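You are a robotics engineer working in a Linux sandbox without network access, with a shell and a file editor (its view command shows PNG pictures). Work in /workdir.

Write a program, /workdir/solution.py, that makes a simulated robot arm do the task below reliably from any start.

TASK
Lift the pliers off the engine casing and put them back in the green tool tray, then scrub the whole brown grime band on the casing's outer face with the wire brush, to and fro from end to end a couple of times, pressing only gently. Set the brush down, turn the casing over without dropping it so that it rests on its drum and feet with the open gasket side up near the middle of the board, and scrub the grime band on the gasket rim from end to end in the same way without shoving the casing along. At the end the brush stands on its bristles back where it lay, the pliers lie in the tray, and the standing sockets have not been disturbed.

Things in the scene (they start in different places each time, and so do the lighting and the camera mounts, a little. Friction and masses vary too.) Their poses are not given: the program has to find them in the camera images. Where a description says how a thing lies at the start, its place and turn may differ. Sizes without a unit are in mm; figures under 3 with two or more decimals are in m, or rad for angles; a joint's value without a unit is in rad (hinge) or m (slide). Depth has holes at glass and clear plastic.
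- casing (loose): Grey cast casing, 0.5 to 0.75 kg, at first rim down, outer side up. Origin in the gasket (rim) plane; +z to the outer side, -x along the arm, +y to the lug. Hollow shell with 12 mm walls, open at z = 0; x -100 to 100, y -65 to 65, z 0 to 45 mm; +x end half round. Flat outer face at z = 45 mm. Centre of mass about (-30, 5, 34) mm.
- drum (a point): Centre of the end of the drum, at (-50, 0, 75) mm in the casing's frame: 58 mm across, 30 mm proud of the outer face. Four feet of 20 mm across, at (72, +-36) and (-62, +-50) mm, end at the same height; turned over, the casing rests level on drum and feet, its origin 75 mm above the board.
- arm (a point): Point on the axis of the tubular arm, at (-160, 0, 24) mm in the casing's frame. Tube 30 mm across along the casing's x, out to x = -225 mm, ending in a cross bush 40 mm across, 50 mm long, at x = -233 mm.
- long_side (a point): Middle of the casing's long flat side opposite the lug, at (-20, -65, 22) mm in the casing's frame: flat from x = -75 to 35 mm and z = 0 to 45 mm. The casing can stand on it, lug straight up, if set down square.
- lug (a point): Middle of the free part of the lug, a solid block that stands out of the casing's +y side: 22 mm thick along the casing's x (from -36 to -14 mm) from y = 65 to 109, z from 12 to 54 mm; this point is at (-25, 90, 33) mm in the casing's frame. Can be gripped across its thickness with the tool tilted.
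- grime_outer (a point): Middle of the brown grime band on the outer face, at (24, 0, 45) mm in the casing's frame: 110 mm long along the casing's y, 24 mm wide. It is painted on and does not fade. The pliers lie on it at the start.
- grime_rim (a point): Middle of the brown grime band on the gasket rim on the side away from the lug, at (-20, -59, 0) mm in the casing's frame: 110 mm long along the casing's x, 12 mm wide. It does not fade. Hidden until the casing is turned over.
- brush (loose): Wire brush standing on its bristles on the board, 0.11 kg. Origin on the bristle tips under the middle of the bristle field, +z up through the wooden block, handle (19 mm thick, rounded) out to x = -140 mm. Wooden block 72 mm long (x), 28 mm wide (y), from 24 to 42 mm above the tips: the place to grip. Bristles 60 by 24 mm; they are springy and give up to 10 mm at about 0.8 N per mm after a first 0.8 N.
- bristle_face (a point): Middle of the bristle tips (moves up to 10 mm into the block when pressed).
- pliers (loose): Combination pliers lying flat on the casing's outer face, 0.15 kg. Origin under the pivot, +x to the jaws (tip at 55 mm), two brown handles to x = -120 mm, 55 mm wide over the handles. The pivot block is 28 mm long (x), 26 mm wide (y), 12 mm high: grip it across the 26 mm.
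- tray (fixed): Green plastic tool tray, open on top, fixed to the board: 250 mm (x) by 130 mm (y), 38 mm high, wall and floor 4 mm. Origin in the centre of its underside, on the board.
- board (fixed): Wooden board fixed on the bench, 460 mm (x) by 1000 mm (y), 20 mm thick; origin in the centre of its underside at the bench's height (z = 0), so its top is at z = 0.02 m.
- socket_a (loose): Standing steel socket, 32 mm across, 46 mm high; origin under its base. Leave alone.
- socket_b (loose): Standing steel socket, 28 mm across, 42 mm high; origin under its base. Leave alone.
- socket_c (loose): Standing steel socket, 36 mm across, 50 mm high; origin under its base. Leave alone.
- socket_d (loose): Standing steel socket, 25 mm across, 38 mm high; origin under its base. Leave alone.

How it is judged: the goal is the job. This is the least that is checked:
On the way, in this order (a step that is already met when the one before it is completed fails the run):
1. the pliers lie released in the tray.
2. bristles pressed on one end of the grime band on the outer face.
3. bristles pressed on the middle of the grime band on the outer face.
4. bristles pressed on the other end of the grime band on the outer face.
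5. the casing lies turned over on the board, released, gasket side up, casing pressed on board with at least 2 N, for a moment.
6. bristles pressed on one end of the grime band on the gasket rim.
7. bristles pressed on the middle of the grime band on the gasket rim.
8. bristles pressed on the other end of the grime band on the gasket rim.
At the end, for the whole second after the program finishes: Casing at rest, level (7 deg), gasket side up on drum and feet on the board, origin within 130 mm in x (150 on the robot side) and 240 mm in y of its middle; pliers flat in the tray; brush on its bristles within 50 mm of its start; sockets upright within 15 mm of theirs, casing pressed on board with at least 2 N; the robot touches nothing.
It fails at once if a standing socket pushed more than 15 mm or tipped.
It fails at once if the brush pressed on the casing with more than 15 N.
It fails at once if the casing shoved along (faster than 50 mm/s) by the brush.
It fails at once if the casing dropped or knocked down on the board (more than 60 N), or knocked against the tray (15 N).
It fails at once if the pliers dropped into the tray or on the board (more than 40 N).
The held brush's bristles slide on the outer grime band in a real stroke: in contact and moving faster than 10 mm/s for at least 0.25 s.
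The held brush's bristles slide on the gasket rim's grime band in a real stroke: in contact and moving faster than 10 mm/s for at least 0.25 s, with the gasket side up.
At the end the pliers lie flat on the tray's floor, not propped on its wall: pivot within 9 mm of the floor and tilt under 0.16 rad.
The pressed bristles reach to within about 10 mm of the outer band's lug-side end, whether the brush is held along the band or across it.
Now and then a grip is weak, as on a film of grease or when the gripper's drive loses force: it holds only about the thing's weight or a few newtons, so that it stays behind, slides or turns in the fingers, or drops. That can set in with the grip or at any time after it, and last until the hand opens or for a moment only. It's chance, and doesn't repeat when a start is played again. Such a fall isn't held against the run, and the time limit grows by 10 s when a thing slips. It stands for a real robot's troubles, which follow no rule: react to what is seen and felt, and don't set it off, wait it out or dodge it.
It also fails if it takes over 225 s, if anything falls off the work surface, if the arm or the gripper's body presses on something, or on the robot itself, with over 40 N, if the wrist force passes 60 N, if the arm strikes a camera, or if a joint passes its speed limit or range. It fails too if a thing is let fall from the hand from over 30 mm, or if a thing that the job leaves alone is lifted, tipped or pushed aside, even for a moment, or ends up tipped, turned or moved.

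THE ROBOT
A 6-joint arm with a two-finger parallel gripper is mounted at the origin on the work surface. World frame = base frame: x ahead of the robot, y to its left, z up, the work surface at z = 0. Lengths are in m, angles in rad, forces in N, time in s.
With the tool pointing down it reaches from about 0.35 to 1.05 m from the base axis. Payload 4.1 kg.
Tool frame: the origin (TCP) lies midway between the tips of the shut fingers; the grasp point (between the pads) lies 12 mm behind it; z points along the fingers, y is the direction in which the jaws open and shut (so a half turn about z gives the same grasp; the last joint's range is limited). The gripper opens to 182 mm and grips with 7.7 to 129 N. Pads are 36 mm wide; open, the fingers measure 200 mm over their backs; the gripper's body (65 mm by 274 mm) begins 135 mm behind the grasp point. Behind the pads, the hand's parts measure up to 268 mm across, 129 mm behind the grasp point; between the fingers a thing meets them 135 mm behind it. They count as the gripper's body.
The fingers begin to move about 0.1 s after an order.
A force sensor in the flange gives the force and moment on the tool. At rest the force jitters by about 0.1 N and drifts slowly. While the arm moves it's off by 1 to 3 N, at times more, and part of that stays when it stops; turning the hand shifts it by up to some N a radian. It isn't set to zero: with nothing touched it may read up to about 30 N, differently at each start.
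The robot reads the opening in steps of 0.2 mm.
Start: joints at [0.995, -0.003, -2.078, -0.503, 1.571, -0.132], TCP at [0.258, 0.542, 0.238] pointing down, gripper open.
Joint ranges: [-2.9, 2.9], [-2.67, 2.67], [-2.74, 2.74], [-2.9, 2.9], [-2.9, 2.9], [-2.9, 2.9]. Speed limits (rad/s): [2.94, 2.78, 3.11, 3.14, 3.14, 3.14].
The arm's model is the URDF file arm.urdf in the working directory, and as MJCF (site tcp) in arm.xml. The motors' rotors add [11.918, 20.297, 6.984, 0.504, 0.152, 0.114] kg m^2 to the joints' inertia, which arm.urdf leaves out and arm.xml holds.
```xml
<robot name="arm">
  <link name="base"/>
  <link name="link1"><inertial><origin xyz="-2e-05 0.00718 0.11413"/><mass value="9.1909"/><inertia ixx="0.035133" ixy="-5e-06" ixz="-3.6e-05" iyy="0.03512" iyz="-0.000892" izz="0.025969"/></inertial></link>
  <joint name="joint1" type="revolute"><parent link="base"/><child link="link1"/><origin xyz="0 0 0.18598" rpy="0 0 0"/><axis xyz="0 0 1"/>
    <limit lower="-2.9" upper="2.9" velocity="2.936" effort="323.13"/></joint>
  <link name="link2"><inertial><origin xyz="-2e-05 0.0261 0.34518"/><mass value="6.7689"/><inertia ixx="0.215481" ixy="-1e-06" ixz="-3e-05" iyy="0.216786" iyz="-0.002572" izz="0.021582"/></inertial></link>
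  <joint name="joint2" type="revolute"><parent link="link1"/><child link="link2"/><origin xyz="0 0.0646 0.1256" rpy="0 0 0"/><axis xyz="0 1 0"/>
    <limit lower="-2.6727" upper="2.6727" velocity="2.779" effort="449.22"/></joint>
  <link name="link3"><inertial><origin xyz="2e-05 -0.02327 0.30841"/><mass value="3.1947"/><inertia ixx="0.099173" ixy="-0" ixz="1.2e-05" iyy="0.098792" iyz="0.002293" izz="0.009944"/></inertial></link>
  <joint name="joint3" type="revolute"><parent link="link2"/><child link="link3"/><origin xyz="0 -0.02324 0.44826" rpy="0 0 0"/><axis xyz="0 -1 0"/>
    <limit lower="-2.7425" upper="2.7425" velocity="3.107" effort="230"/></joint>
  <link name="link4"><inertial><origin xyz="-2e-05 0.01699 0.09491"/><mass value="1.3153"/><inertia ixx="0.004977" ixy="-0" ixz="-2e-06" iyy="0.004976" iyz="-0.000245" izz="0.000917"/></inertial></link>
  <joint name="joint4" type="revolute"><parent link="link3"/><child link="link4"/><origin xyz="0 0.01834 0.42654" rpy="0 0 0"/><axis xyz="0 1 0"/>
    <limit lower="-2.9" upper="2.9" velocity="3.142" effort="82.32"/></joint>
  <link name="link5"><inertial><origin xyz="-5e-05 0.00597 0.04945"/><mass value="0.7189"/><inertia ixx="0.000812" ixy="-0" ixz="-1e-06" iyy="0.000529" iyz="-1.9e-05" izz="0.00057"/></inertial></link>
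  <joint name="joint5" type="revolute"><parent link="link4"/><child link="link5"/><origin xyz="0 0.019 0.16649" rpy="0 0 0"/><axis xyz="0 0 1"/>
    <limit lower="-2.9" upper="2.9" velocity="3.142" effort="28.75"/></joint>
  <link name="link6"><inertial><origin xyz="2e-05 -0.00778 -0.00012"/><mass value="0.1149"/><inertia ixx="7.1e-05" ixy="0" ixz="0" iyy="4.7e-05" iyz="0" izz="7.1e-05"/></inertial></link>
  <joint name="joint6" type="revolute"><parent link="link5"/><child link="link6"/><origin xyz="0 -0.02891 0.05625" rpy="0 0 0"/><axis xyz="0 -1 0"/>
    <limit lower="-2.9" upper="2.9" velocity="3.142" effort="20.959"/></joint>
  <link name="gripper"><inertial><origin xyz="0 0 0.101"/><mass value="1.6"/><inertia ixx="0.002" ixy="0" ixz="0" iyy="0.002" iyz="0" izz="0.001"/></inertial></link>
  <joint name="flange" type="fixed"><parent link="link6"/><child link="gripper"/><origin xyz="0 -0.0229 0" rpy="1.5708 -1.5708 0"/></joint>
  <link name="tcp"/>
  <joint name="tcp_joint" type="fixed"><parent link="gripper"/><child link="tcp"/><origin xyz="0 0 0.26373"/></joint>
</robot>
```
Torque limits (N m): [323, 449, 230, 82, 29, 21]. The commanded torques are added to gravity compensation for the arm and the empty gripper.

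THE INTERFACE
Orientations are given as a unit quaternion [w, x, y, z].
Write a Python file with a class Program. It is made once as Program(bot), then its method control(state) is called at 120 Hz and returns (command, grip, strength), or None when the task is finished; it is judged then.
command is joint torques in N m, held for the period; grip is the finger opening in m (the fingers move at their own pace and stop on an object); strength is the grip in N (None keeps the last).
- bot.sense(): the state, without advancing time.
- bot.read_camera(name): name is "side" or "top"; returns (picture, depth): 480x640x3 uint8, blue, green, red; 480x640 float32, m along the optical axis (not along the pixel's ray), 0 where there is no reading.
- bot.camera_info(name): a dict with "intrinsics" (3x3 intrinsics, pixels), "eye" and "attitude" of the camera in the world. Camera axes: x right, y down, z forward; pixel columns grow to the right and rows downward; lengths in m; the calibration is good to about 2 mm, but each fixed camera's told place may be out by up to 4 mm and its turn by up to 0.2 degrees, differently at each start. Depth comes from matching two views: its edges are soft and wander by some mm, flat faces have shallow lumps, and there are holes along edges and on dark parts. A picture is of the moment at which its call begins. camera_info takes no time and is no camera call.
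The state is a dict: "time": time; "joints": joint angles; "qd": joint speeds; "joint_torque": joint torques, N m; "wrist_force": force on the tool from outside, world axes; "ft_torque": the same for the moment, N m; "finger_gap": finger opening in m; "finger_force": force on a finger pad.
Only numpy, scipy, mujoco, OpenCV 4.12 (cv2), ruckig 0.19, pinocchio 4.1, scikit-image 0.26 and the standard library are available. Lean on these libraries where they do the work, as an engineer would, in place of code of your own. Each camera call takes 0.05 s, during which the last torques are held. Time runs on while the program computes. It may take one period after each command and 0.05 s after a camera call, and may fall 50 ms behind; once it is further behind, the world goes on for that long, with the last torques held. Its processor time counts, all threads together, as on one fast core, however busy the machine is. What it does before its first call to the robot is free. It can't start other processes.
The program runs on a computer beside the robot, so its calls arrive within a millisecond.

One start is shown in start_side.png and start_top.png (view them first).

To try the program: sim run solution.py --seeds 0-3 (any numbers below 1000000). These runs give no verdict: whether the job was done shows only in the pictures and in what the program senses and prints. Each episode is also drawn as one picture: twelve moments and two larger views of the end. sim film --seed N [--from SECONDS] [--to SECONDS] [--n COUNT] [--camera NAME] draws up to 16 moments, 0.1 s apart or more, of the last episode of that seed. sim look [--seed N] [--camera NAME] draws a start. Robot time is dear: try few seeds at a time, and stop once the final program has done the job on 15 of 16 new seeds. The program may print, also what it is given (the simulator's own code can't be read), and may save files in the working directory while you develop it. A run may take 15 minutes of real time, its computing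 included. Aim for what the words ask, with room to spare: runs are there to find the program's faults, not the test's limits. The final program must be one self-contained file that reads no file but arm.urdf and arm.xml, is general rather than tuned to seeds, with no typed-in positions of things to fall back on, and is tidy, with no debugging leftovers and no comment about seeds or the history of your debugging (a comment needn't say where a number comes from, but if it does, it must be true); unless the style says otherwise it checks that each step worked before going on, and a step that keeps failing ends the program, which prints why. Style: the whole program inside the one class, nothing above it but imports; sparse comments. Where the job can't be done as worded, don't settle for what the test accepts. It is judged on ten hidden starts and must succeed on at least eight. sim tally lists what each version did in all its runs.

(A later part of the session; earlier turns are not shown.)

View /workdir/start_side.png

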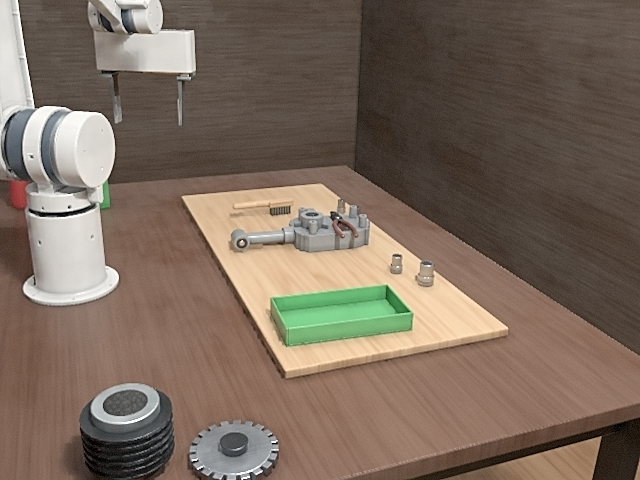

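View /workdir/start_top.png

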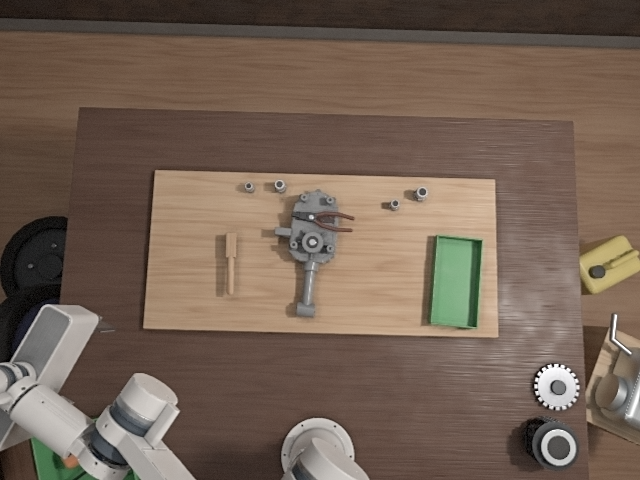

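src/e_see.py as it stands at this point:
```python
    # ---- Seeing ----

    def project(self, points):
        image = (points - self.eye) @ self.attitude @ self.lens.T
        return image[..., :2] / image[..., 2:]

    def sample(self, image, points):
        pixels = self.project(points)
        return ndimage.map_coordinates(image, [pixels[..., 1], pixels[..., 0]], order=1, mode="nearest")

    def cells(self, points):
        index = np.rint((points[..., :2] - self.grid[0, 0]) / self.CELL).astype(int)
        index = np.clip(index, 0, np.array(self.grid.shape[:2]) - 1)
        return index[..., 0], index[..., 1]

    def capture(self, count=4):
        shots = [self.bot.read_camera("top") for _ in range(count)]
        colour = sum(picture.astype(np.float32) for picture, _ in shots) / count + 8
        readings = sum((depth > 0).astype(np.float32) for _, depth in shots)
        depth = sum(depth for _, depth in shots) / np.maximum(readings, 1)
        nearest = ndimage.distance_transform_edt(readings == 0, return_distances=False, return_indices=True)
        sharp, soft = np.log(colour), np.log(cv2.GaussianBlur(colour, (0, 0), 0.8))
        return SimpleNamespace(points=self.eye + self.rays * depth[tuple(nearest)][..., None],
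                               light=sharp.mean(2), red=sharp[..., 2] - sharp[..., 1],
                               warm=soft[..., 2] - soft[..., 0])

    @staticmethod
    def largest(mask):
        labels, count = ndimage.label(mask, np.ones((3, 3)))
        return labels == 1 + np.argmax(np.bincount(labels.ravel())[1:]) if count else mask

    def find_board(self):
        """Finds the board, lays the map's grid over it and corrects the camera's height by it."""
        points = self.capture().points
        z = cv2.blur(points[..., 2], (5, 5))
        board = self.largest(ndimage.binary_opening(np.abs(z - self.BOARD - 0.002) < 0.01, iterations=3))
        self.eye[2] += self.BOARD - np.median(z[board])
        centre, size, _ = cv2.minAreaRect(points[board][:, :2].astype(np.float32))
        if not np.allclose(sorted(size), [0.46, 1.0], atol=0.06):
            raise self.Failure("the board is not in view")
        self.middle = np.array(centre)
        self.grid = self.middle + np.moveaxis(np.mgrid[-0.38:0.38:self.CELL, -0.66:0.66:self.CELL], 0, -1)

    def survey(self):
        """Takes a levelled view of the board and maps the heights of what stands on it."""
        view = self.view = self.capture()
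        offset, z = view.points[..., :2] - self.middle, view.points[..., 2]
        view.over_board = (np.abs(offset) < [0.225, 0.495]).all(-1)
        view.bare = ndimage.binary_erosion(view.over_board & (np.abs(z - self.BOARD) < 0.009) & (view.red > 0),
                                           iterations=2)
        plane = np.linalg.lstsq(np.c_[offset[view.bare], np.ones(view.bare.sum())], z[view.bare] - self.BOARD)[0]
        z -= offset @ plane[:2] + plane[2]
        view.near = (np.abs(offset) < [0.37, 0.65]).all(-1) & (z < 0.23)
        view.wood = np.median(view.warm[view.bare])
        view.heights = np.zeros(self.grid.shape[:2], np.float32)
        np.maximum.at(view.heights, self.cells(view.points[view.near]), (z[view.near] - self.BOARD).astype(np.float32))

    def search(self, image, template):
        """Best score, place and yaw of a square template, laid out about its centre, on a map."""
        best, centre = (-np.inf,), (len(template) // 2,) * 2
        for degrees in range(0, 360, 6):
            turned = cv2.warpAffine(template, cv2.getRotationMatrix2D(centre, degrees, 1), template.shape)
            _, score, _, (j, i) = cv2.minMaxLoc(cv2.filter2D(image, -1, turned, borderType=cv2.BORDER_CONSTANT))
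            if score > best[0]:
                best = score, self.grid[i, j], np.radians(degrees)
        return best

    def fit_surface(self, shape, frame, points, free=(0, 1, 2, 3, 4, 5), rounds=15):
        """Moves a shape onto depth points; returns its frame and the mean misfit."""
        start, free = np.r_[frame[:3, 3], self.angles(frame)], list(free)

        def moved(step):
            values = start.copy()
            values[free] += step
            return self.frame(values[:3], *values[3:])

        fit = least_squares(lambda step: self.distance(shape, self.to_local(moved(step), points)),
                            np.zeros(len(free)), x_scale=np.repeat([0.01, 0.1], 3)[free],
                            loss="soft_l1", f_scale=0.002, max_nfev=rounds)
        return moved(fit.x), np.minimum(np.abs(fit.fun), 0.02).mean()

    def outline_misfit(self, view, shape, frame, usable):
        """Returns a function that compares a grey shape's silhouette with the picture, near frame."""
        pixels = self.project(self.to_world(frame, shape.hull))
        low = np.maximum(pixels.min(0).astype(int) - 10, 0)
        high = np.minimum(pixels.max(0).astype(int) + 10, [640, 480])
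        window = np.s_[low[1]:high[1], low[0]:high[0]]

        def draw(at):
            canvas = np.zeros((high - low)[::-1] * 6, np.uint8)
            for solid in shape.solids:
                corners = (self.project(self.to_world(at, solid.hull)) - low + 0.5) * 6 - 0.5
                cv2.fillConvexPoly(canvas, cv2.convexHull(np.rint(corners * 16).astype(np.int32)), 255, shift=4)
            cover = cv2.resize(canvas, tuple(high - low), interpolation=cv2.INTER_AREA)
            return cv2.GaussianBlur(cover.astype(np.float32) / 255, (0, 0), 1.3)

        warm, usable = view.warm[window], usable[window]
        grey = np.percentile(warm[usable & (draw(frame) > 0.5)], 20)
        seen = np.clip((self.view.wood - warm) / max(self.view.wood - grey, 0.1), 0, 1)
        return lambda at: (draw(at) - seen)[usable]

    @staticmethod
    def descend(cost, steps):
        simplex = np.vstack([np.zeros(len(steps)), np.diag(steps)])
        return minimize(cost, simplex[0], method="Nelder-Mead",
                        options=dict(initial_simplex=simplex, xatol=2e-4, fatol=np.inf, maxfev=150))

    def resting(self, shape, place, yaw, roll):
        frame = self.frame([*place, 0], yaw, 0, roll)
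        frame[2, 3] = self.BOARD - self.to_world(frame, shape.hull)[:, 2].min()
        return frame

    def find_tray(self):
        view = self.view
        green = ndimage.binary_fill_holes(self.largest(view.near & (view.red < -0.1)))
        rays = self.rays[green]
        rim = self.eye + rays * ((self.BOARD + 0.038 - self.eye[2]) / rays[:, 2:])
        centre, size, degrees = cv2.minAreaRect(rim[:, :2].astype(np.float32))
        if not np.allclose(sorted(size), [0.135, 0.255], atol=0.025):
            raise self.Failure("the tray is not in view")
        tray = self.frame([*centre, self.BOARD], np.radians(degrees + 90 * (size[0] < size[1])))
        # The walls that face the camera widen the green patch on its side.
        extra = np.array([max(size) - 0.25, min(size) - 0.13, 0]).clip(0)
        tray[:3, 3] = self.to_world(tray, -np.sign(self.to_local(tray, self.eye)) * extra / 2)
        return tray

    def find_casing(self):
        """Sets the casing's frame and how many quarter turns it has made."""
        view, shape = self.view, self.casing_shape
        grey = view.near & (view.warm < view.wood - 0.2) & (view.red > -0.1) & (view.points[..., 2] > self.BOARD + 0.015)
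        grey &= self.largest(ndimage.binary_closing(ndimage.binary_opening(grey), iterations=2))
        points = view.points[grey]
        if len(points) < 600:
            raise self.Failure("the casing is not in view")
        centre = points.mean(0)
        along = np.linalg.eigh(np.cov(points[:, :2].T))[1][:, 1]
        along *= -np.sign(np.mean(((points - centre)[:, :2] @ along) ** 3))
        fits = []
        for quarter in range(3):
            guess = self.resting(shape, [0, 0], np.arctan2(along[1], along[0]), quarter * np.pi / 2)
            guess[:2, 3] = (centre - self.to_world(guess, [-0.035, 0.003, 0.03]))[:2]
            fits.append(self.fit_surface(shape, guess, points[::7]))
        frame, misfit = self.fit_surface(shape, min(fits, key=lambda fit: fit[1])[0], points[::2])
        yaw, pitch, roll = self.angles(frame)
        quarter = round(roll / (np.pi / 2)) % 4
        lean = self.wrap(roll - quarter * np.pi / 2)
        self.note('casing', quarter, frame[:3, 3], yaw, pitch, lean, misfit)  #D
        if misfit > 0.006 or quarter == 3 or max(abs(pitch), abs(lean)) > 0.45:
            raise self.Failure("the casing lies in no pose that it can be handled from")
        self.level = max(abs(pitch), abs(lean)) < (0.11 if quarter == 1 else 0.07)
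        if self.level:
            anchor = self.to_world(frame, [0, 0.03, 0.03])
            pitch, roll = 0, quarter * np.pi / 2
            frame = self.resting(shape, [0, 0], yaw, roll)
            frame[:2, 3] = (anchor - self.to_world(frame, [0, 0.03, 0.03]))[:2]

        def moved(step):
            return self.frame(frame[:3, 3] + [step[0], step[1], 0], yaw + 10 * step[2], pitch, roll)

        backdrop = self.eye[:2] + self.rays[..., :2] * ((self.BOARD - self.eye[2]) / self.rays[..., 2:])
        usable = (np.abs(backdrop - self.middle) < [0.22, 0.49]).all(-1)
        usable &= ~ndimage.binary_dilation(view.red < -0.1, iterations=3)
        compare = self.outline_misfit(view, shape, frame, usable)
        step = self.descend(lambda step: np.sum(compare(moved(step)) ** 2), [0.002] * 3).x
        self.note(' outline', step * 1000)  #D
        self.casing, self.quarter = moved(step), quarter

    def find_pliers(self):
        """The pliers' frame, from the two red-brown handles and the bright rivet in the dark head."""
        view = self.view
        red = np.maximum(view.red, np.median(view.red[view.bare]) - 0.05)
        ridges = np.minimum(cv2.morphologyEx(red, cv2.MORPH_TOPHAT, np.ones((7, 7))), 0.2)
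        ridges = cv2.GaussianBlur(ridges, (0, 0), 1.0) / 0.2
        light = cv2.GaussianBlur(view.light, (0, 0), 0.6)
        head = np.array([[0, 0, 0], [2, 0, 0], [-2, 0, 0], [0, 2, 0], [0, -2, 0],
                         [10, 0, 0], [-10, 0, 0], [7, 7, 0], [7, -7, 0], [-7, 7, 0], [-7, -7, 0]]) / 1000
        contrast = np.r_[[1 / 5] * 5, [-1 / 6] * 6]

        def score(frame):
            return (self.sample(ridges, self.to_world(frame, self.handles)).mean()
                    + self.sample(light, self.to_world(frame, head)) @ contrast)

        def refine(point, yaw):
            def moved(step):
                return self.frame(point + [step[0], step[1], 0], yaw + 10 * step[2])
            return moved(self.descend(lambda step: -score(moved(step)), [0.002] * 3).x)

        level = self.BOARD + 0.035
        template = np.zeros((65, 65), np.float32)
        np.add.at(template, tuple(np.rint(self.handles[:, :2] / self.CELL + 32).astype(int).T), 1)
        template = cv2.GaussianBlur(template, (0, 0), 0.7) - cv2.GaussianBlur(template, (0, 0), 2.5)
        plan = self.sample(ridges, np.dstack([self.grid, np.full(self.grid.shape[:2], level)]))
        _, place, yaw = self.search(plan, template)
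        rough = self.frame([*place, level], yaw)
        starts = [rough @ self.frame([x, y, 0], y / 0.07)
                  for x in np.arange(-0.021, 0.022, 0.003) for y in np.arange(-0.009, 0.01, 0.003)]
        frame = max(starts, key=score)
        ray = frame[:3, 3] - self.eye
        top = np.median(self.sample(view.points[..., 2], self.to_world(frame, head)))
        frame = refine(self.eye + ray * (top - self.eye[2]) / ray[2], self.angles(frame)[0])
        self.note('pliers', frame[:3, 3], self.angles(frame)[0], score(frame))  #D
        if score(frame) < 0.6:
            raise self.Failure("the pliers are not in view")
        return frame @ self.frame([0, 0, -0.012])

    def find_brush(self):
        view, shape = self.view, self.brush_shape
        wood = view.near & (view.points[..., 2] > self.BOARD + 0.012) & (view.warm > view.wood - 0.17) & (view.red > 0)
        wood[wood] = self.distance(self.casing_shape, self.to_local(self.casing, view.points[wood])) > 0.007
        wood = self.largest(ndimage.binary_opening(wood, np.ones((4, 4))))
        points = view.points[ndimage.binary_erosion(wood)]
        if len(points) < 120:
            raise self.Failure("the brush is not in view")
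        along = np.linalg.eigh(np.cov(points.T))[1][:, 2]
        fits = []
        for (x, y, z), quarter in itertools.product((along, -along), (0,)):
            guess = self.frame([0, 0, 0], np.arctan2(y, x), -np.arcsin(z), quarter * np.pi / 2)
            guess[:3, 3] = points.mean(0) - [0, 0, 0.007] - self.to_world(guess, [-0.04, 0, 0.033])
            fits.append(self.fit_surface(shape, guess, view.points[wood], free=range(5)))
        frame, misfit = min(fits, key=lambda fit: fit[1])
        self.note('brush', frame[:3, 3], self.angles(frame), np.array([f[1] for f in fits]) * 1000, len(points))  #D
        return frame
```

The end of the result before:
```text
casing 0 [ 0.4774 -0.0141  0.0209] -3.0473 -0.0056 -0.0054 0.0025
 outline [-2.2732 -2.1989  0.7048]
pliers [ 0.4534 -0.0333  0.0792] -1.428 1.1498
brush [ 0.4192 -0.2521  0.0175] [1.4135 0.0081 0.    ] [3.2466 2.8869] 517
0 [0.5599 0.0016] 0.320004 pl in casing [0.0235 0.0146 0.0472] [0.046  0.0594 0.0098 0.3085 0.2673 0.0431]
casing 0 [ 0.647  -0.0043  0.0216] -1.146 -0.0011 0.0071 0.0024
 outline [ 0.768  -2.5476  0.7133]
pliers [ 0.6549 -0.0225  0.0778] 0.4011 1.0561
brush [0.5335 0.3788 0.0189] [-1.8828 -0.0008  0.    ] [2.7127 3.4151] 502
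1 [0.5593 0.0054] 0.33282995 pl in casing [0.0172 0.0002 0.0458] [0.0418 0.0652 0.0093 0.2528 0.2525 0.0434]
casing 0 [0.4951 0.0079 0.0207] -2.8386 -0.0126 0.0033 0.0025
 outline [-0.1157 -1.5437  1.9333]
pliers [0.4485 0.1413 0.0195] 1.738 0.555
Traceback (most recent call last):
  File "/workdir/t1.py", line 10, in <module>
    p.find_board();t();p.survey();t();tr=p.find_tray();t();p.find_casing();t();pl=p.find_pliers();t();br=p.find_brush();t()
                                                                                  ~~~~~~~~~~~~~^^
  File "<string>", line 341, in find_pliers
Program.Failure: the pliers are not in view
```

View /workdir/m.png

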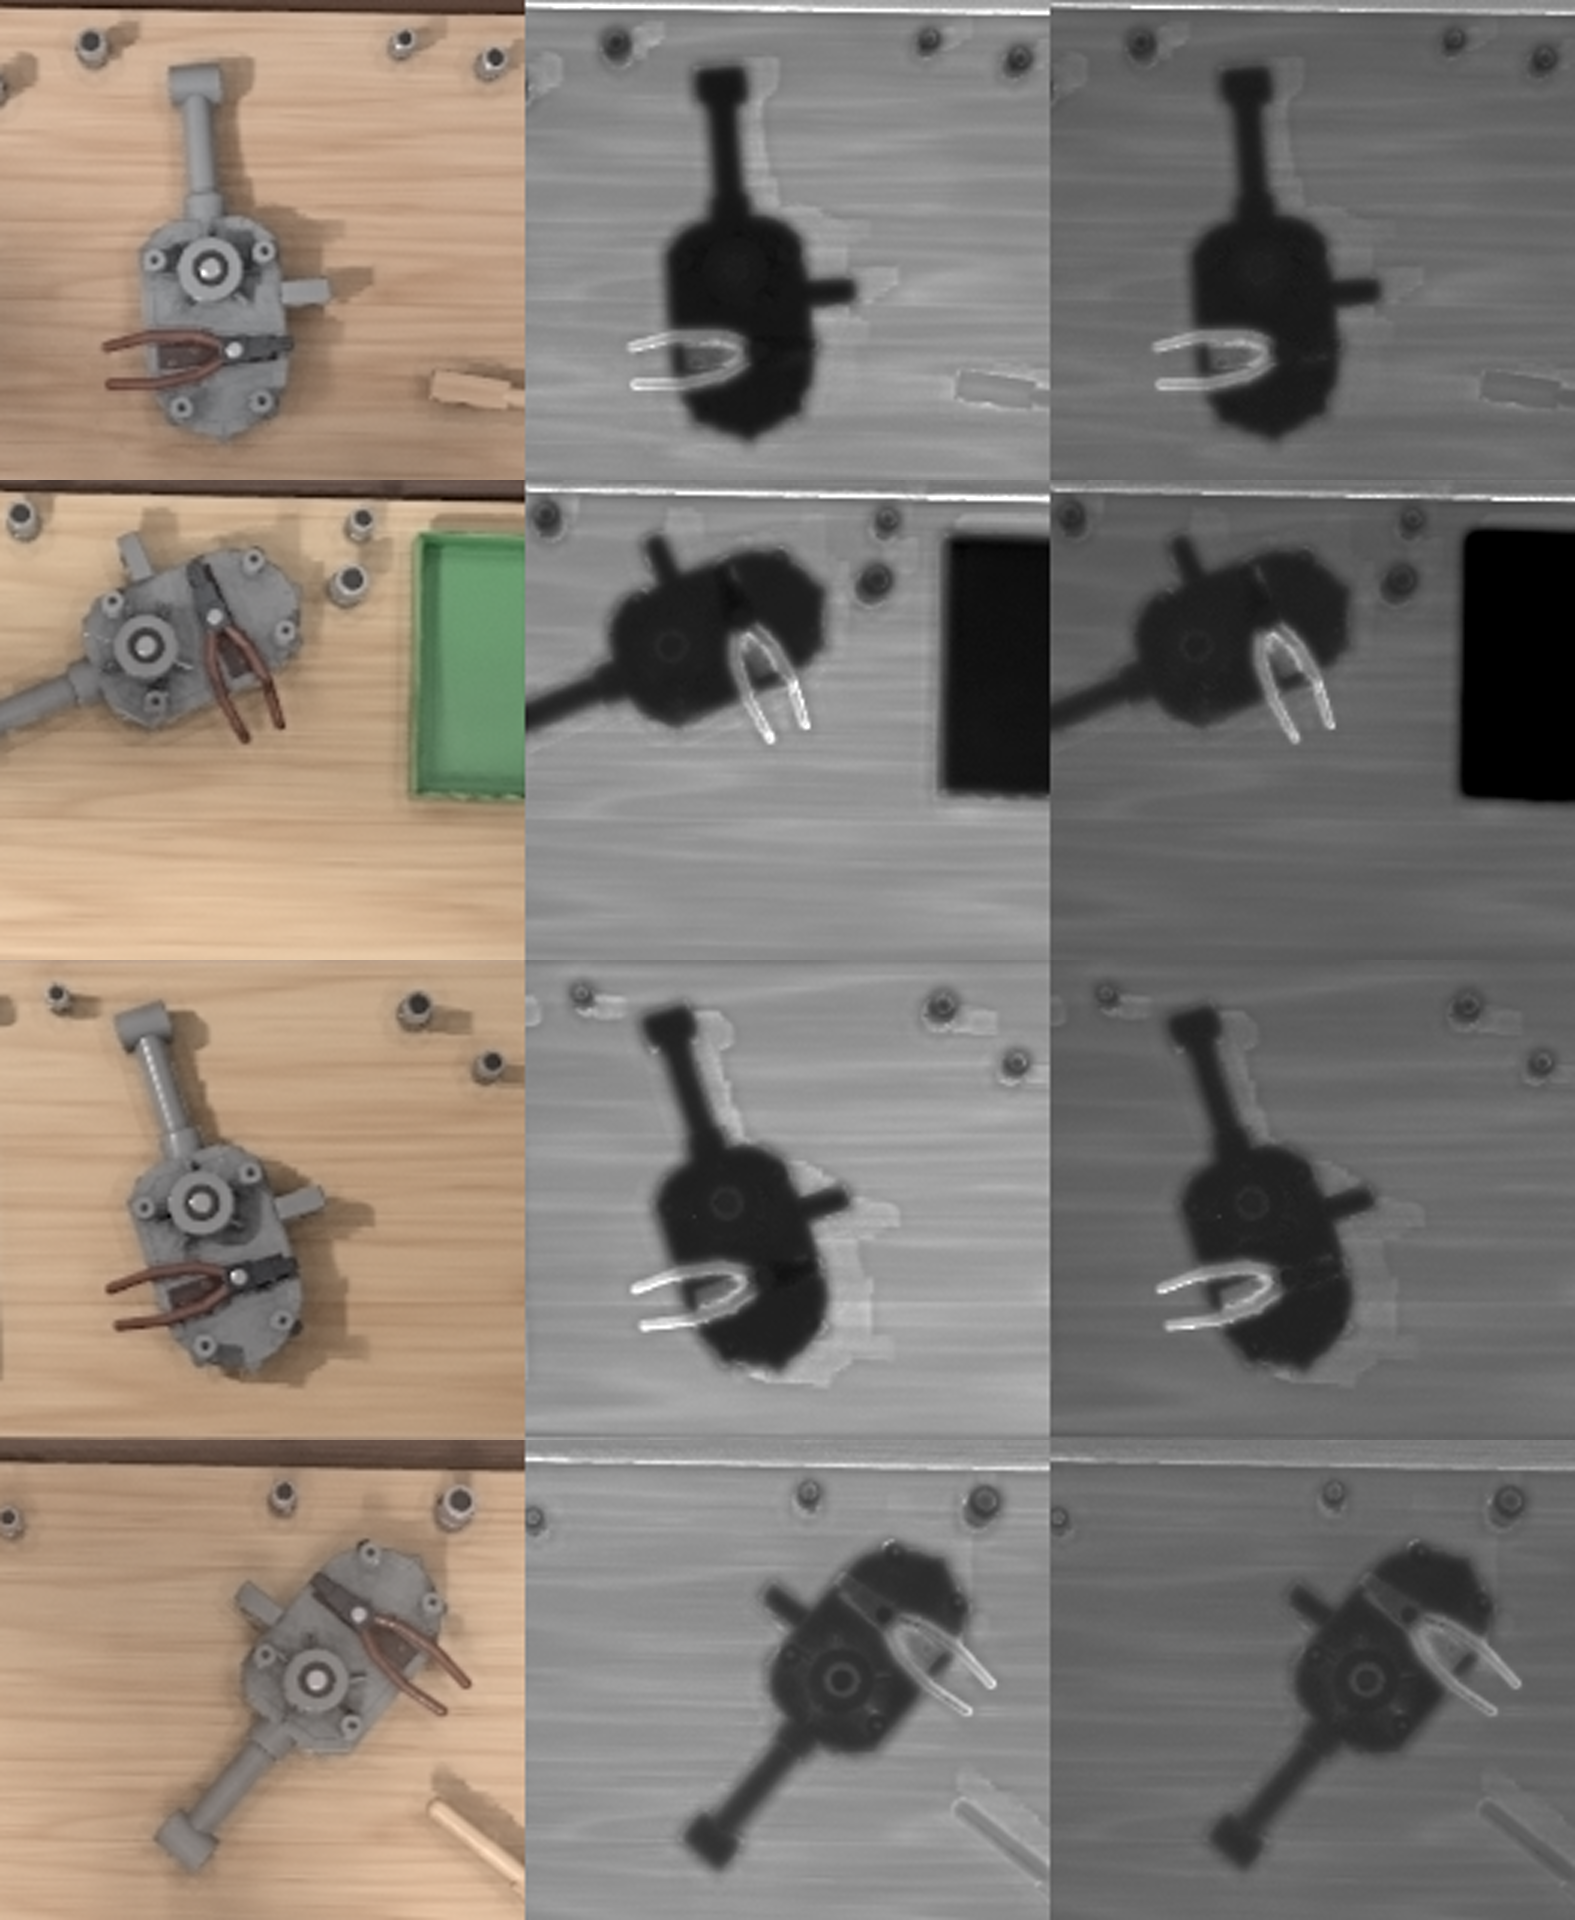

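```bash
cd /workdir; python - <<'E'
s=open('src/e_see.py').read()
a=s.index('    def search(');b=s.index('    def fit_surface')
s=s[:a]+'''    def search(self, image, template):
        """The few best places and yaws of a square template, laid out about its centre, on a map."""
        found, centre = [], (len(template) // 2,) * 2
        for degrees in range(0, 360, 6):
            turned = cv2.warpAffine(template, cv2.getRotationMatrix2D(centre, degrees, 1), template.shape)
            _, score, _, (j, i) = cv2.minMaxLoc(cv2.filter2D(image, -1, turned, borderType=cv2.BORDER_CONSTANT))
            found.append((score, i, j, np.radians(degrees)))
        return [(self.grid[i, j], yaw) for _, i, j, yaw in sorted(found)[-10:]]

'''+s[b:]
s=s.replace('''        _, place, yaw = self.search(plan, template)
        rough = self.frame([*place, level], yaw)
        starts = [rough @ self.frame([x, y, 0], y / 0.07)
                  for x in np.arange(-0.021, 0.022, 0.003) for y in np.arange(-0.009, 0.01, 0.003)]
        frame = max(starts, key=score)
''','''        rough = [self.frame([*place, level], yaw) for place, yaw in self.search(plan, template)]
        shifts = [self.frame([x, y, 0], y / 0.07)
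                  for x in np.arange(-0.018, 0.019, 0.003) for y in np.arange(-0.006, 0.007, 0.003)]
        frame = max((a @ b for a in rough for b in shifts), key=score)
''')
a=s.index('        points = view.points[ndimage.binary_erosion(wood)]')
s=s[:a]+'''        z = view.points[..., 2]
        points = view.points[wood & (z > ndimage.maximum_filter(cv2.blur(z, (3, 3)) * wood, 9) - 0.012)]
        if len(points) < 150:
            raise self.Failure("the brush is not in view")
        centre = points.mean(0)
        along = np.linalg.eigh(np.cov(points.T))[1][:, 2]
        reach = (points - centre) @ along
        low, high = np.percentile(reach, [1, 99])
        self.note('ends', np.sum(reach < low + 0.07), np.sum(reach > high - 0.07), high - low)  #D
        if np.sum(reach < low + 0.07) > np.sum(reach > high - 0.07):
            along, low, high = -along, -high, -low
        frame = self.frame(centre + along * ((low + high) / 2 + 0.051), np.arctan2(along[1], along[0]), -np.arcsin(along[2]))
        frame = frame @ self.frame([0, 0, -0.039])
        self.note('brush', frame[:3, 3], self.angles(frame), len(points))  #D
        return frame

'''
open('src/e_see.py','w').write(s)
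E
OMP_NUM_THREADS=1 python t1.py
```

View /workdir/m.png

```text
casing 0 [ 0.4774 -0.0141  0.0209] -3.0473 -0.0056 -0.0054 0.0025
 outline [-2.2732 -2.1989  0.7048]
pliers [ 0.4534 -0.0333  0.0793] -1.4286 1.1496
ends 222 145 0.1669
brush [ 0.4192 -0.2498  0.0191] [1.4091 0.0319 0.    ] 423
0 [0.5599 0.0016] 0.320004 pl in casing [0.0235 0.0145 0.0473] [0.0388 0.0575 0.0094 0.3239 0.2892 0.0167]
casing 0 [ 0.647  -0.0043  0.0216] -1.146 -0.0011 0.0071 0.0024
 outline [ 0.768  -2.5476  0.7133]
pliers [ 0.655  -0.0225  0.0777] 0.4015 1.0561
ends 146 235 0.1646
brush [0.5323 0.375  0.0205] [-1.8735  0.0102  0.    ] 426
1 [0.5593 0.0054] 0.33282995 pl in casing [0.0172 0.0002 0.0457] [0.0403 0.0578 0.0098 0.2784 0.2796 0.0157]
casing 0 [0.4951 0.0079 0.0207] -2.8386 -0.0126 0.0033 0.0025
 outline [-0.1157 -1.5437  1.9333]
pliers [ 0.4775 -0.0108  0.0788] -1.32 1.3339
ends 135 263 0.1643
brush [ 0.4493 -0.4414  0.0193] [-2.8663  0.0289  0.    ] 443
2 [0.5639 0.0019] 0.35327768 pl in casing [0.0224 0.0108 0.0468] [0.0383 0.0598 0.0104 0.2264 0.2759 0.0162]
casing 0 [0.4474 0.044  0.0205] 2.5516 -0.0076 -0.0029 0.0025
 outline [-1.2693 -2.0292  0.1777]
pliers [0.4297 0.049  0.0748] -2.2308 1.2223
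ends 227 135 0.1652
brush [ 0.4773 -0.395   0.0196] [-0.6561  0.018   0.    ] 404
3 [ 0.5603 -0.0013] 0.32175422 pl in casing [0.0178 0.0031 0.0428] [0.0415 0.0594 0.0093 0.2655 0.2796 0.0176]
casing 0 [0.5558 0.0982 0.021 ] 2.5135 -0.0075 -0.006 0.0025
 outline [-2.2685 -1.3515  2.245 ]
pliers [0.5333 0.1064 0.0767] -2.2538 1.1529
ends 116 246 0.1643
brush [0.4517 0.4166 0.021 ] [-2.7862  0.0133  0.    ] 407
4 [0.5567 0.0002] 0.34438062 pl in casing [0.0223 0.0034 0.0447] [0.04   0.061  0.0098 0.2815 0.2818 0.0138]
casing 0 [0.4869 0.116  0.0214] 3.0021 -0.017 -0.0133 0.0024
 outline [-1.6961 -2.2396  0.4755]
pliers [0.4655 0.1143 0.0776] -1.8213 1.1381
ends 238 129 0.1604
brush [ 0.4991 -0.2731  0.0208] [-0.7006  0.0118  0.    ] 407
5 [0.5596 0.0012] 0.298604 pl in casing [0.0201 0.0018 0.0456] [0.0394 0.0566 0.0095 0.2528 0.2906 0.0172]
casing 0 [ 0.6102 -0.1444  0.0213] -0.6755 -0.0072 -0.0119 0.0023
 outline [ 0.2947 -2.7411  0.6169]
pliers [ 0.6346 -0.155   0.0761] 0.8371 0.9077
ends 130 245 0.1636
brush [ 0.3807 -0.3289  0.0209] [-2.2388  0.0222  0.    ] 419
6 [ 0.5633 -0.0003] 0.3328824 pl in casing [0.024  0.0085 0.0441] [0.0427 0.0597 0.009  0.2401 0.2811 0.0157]
casing 0 [0.6325 0.0991 0.0213] -0.7605 -0.0116 0.0014 0.0025
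 outline [ 1.6792 -0.4183 -0.2811]
pliers [0.6581 0.0947 0.0759] 0.8072 0.9487
ends 223 143 0.1615
brush [0.4735 0.3694 0.02  ] [-1.3158  0.0119  0.    ] 404
7 [ 0.5645 -0.001 ] 0.33296275 pl in casing [0.0204 0.0136 0.0439] [0.0403 0.0568 0.0089 0.2325 0.282  0.0154]
[ WARN:0@10.026] global loadsave.cpp:1063 imwrite_ Unsupported depth image for selected encoder is fallbacked to CV_8U.
```

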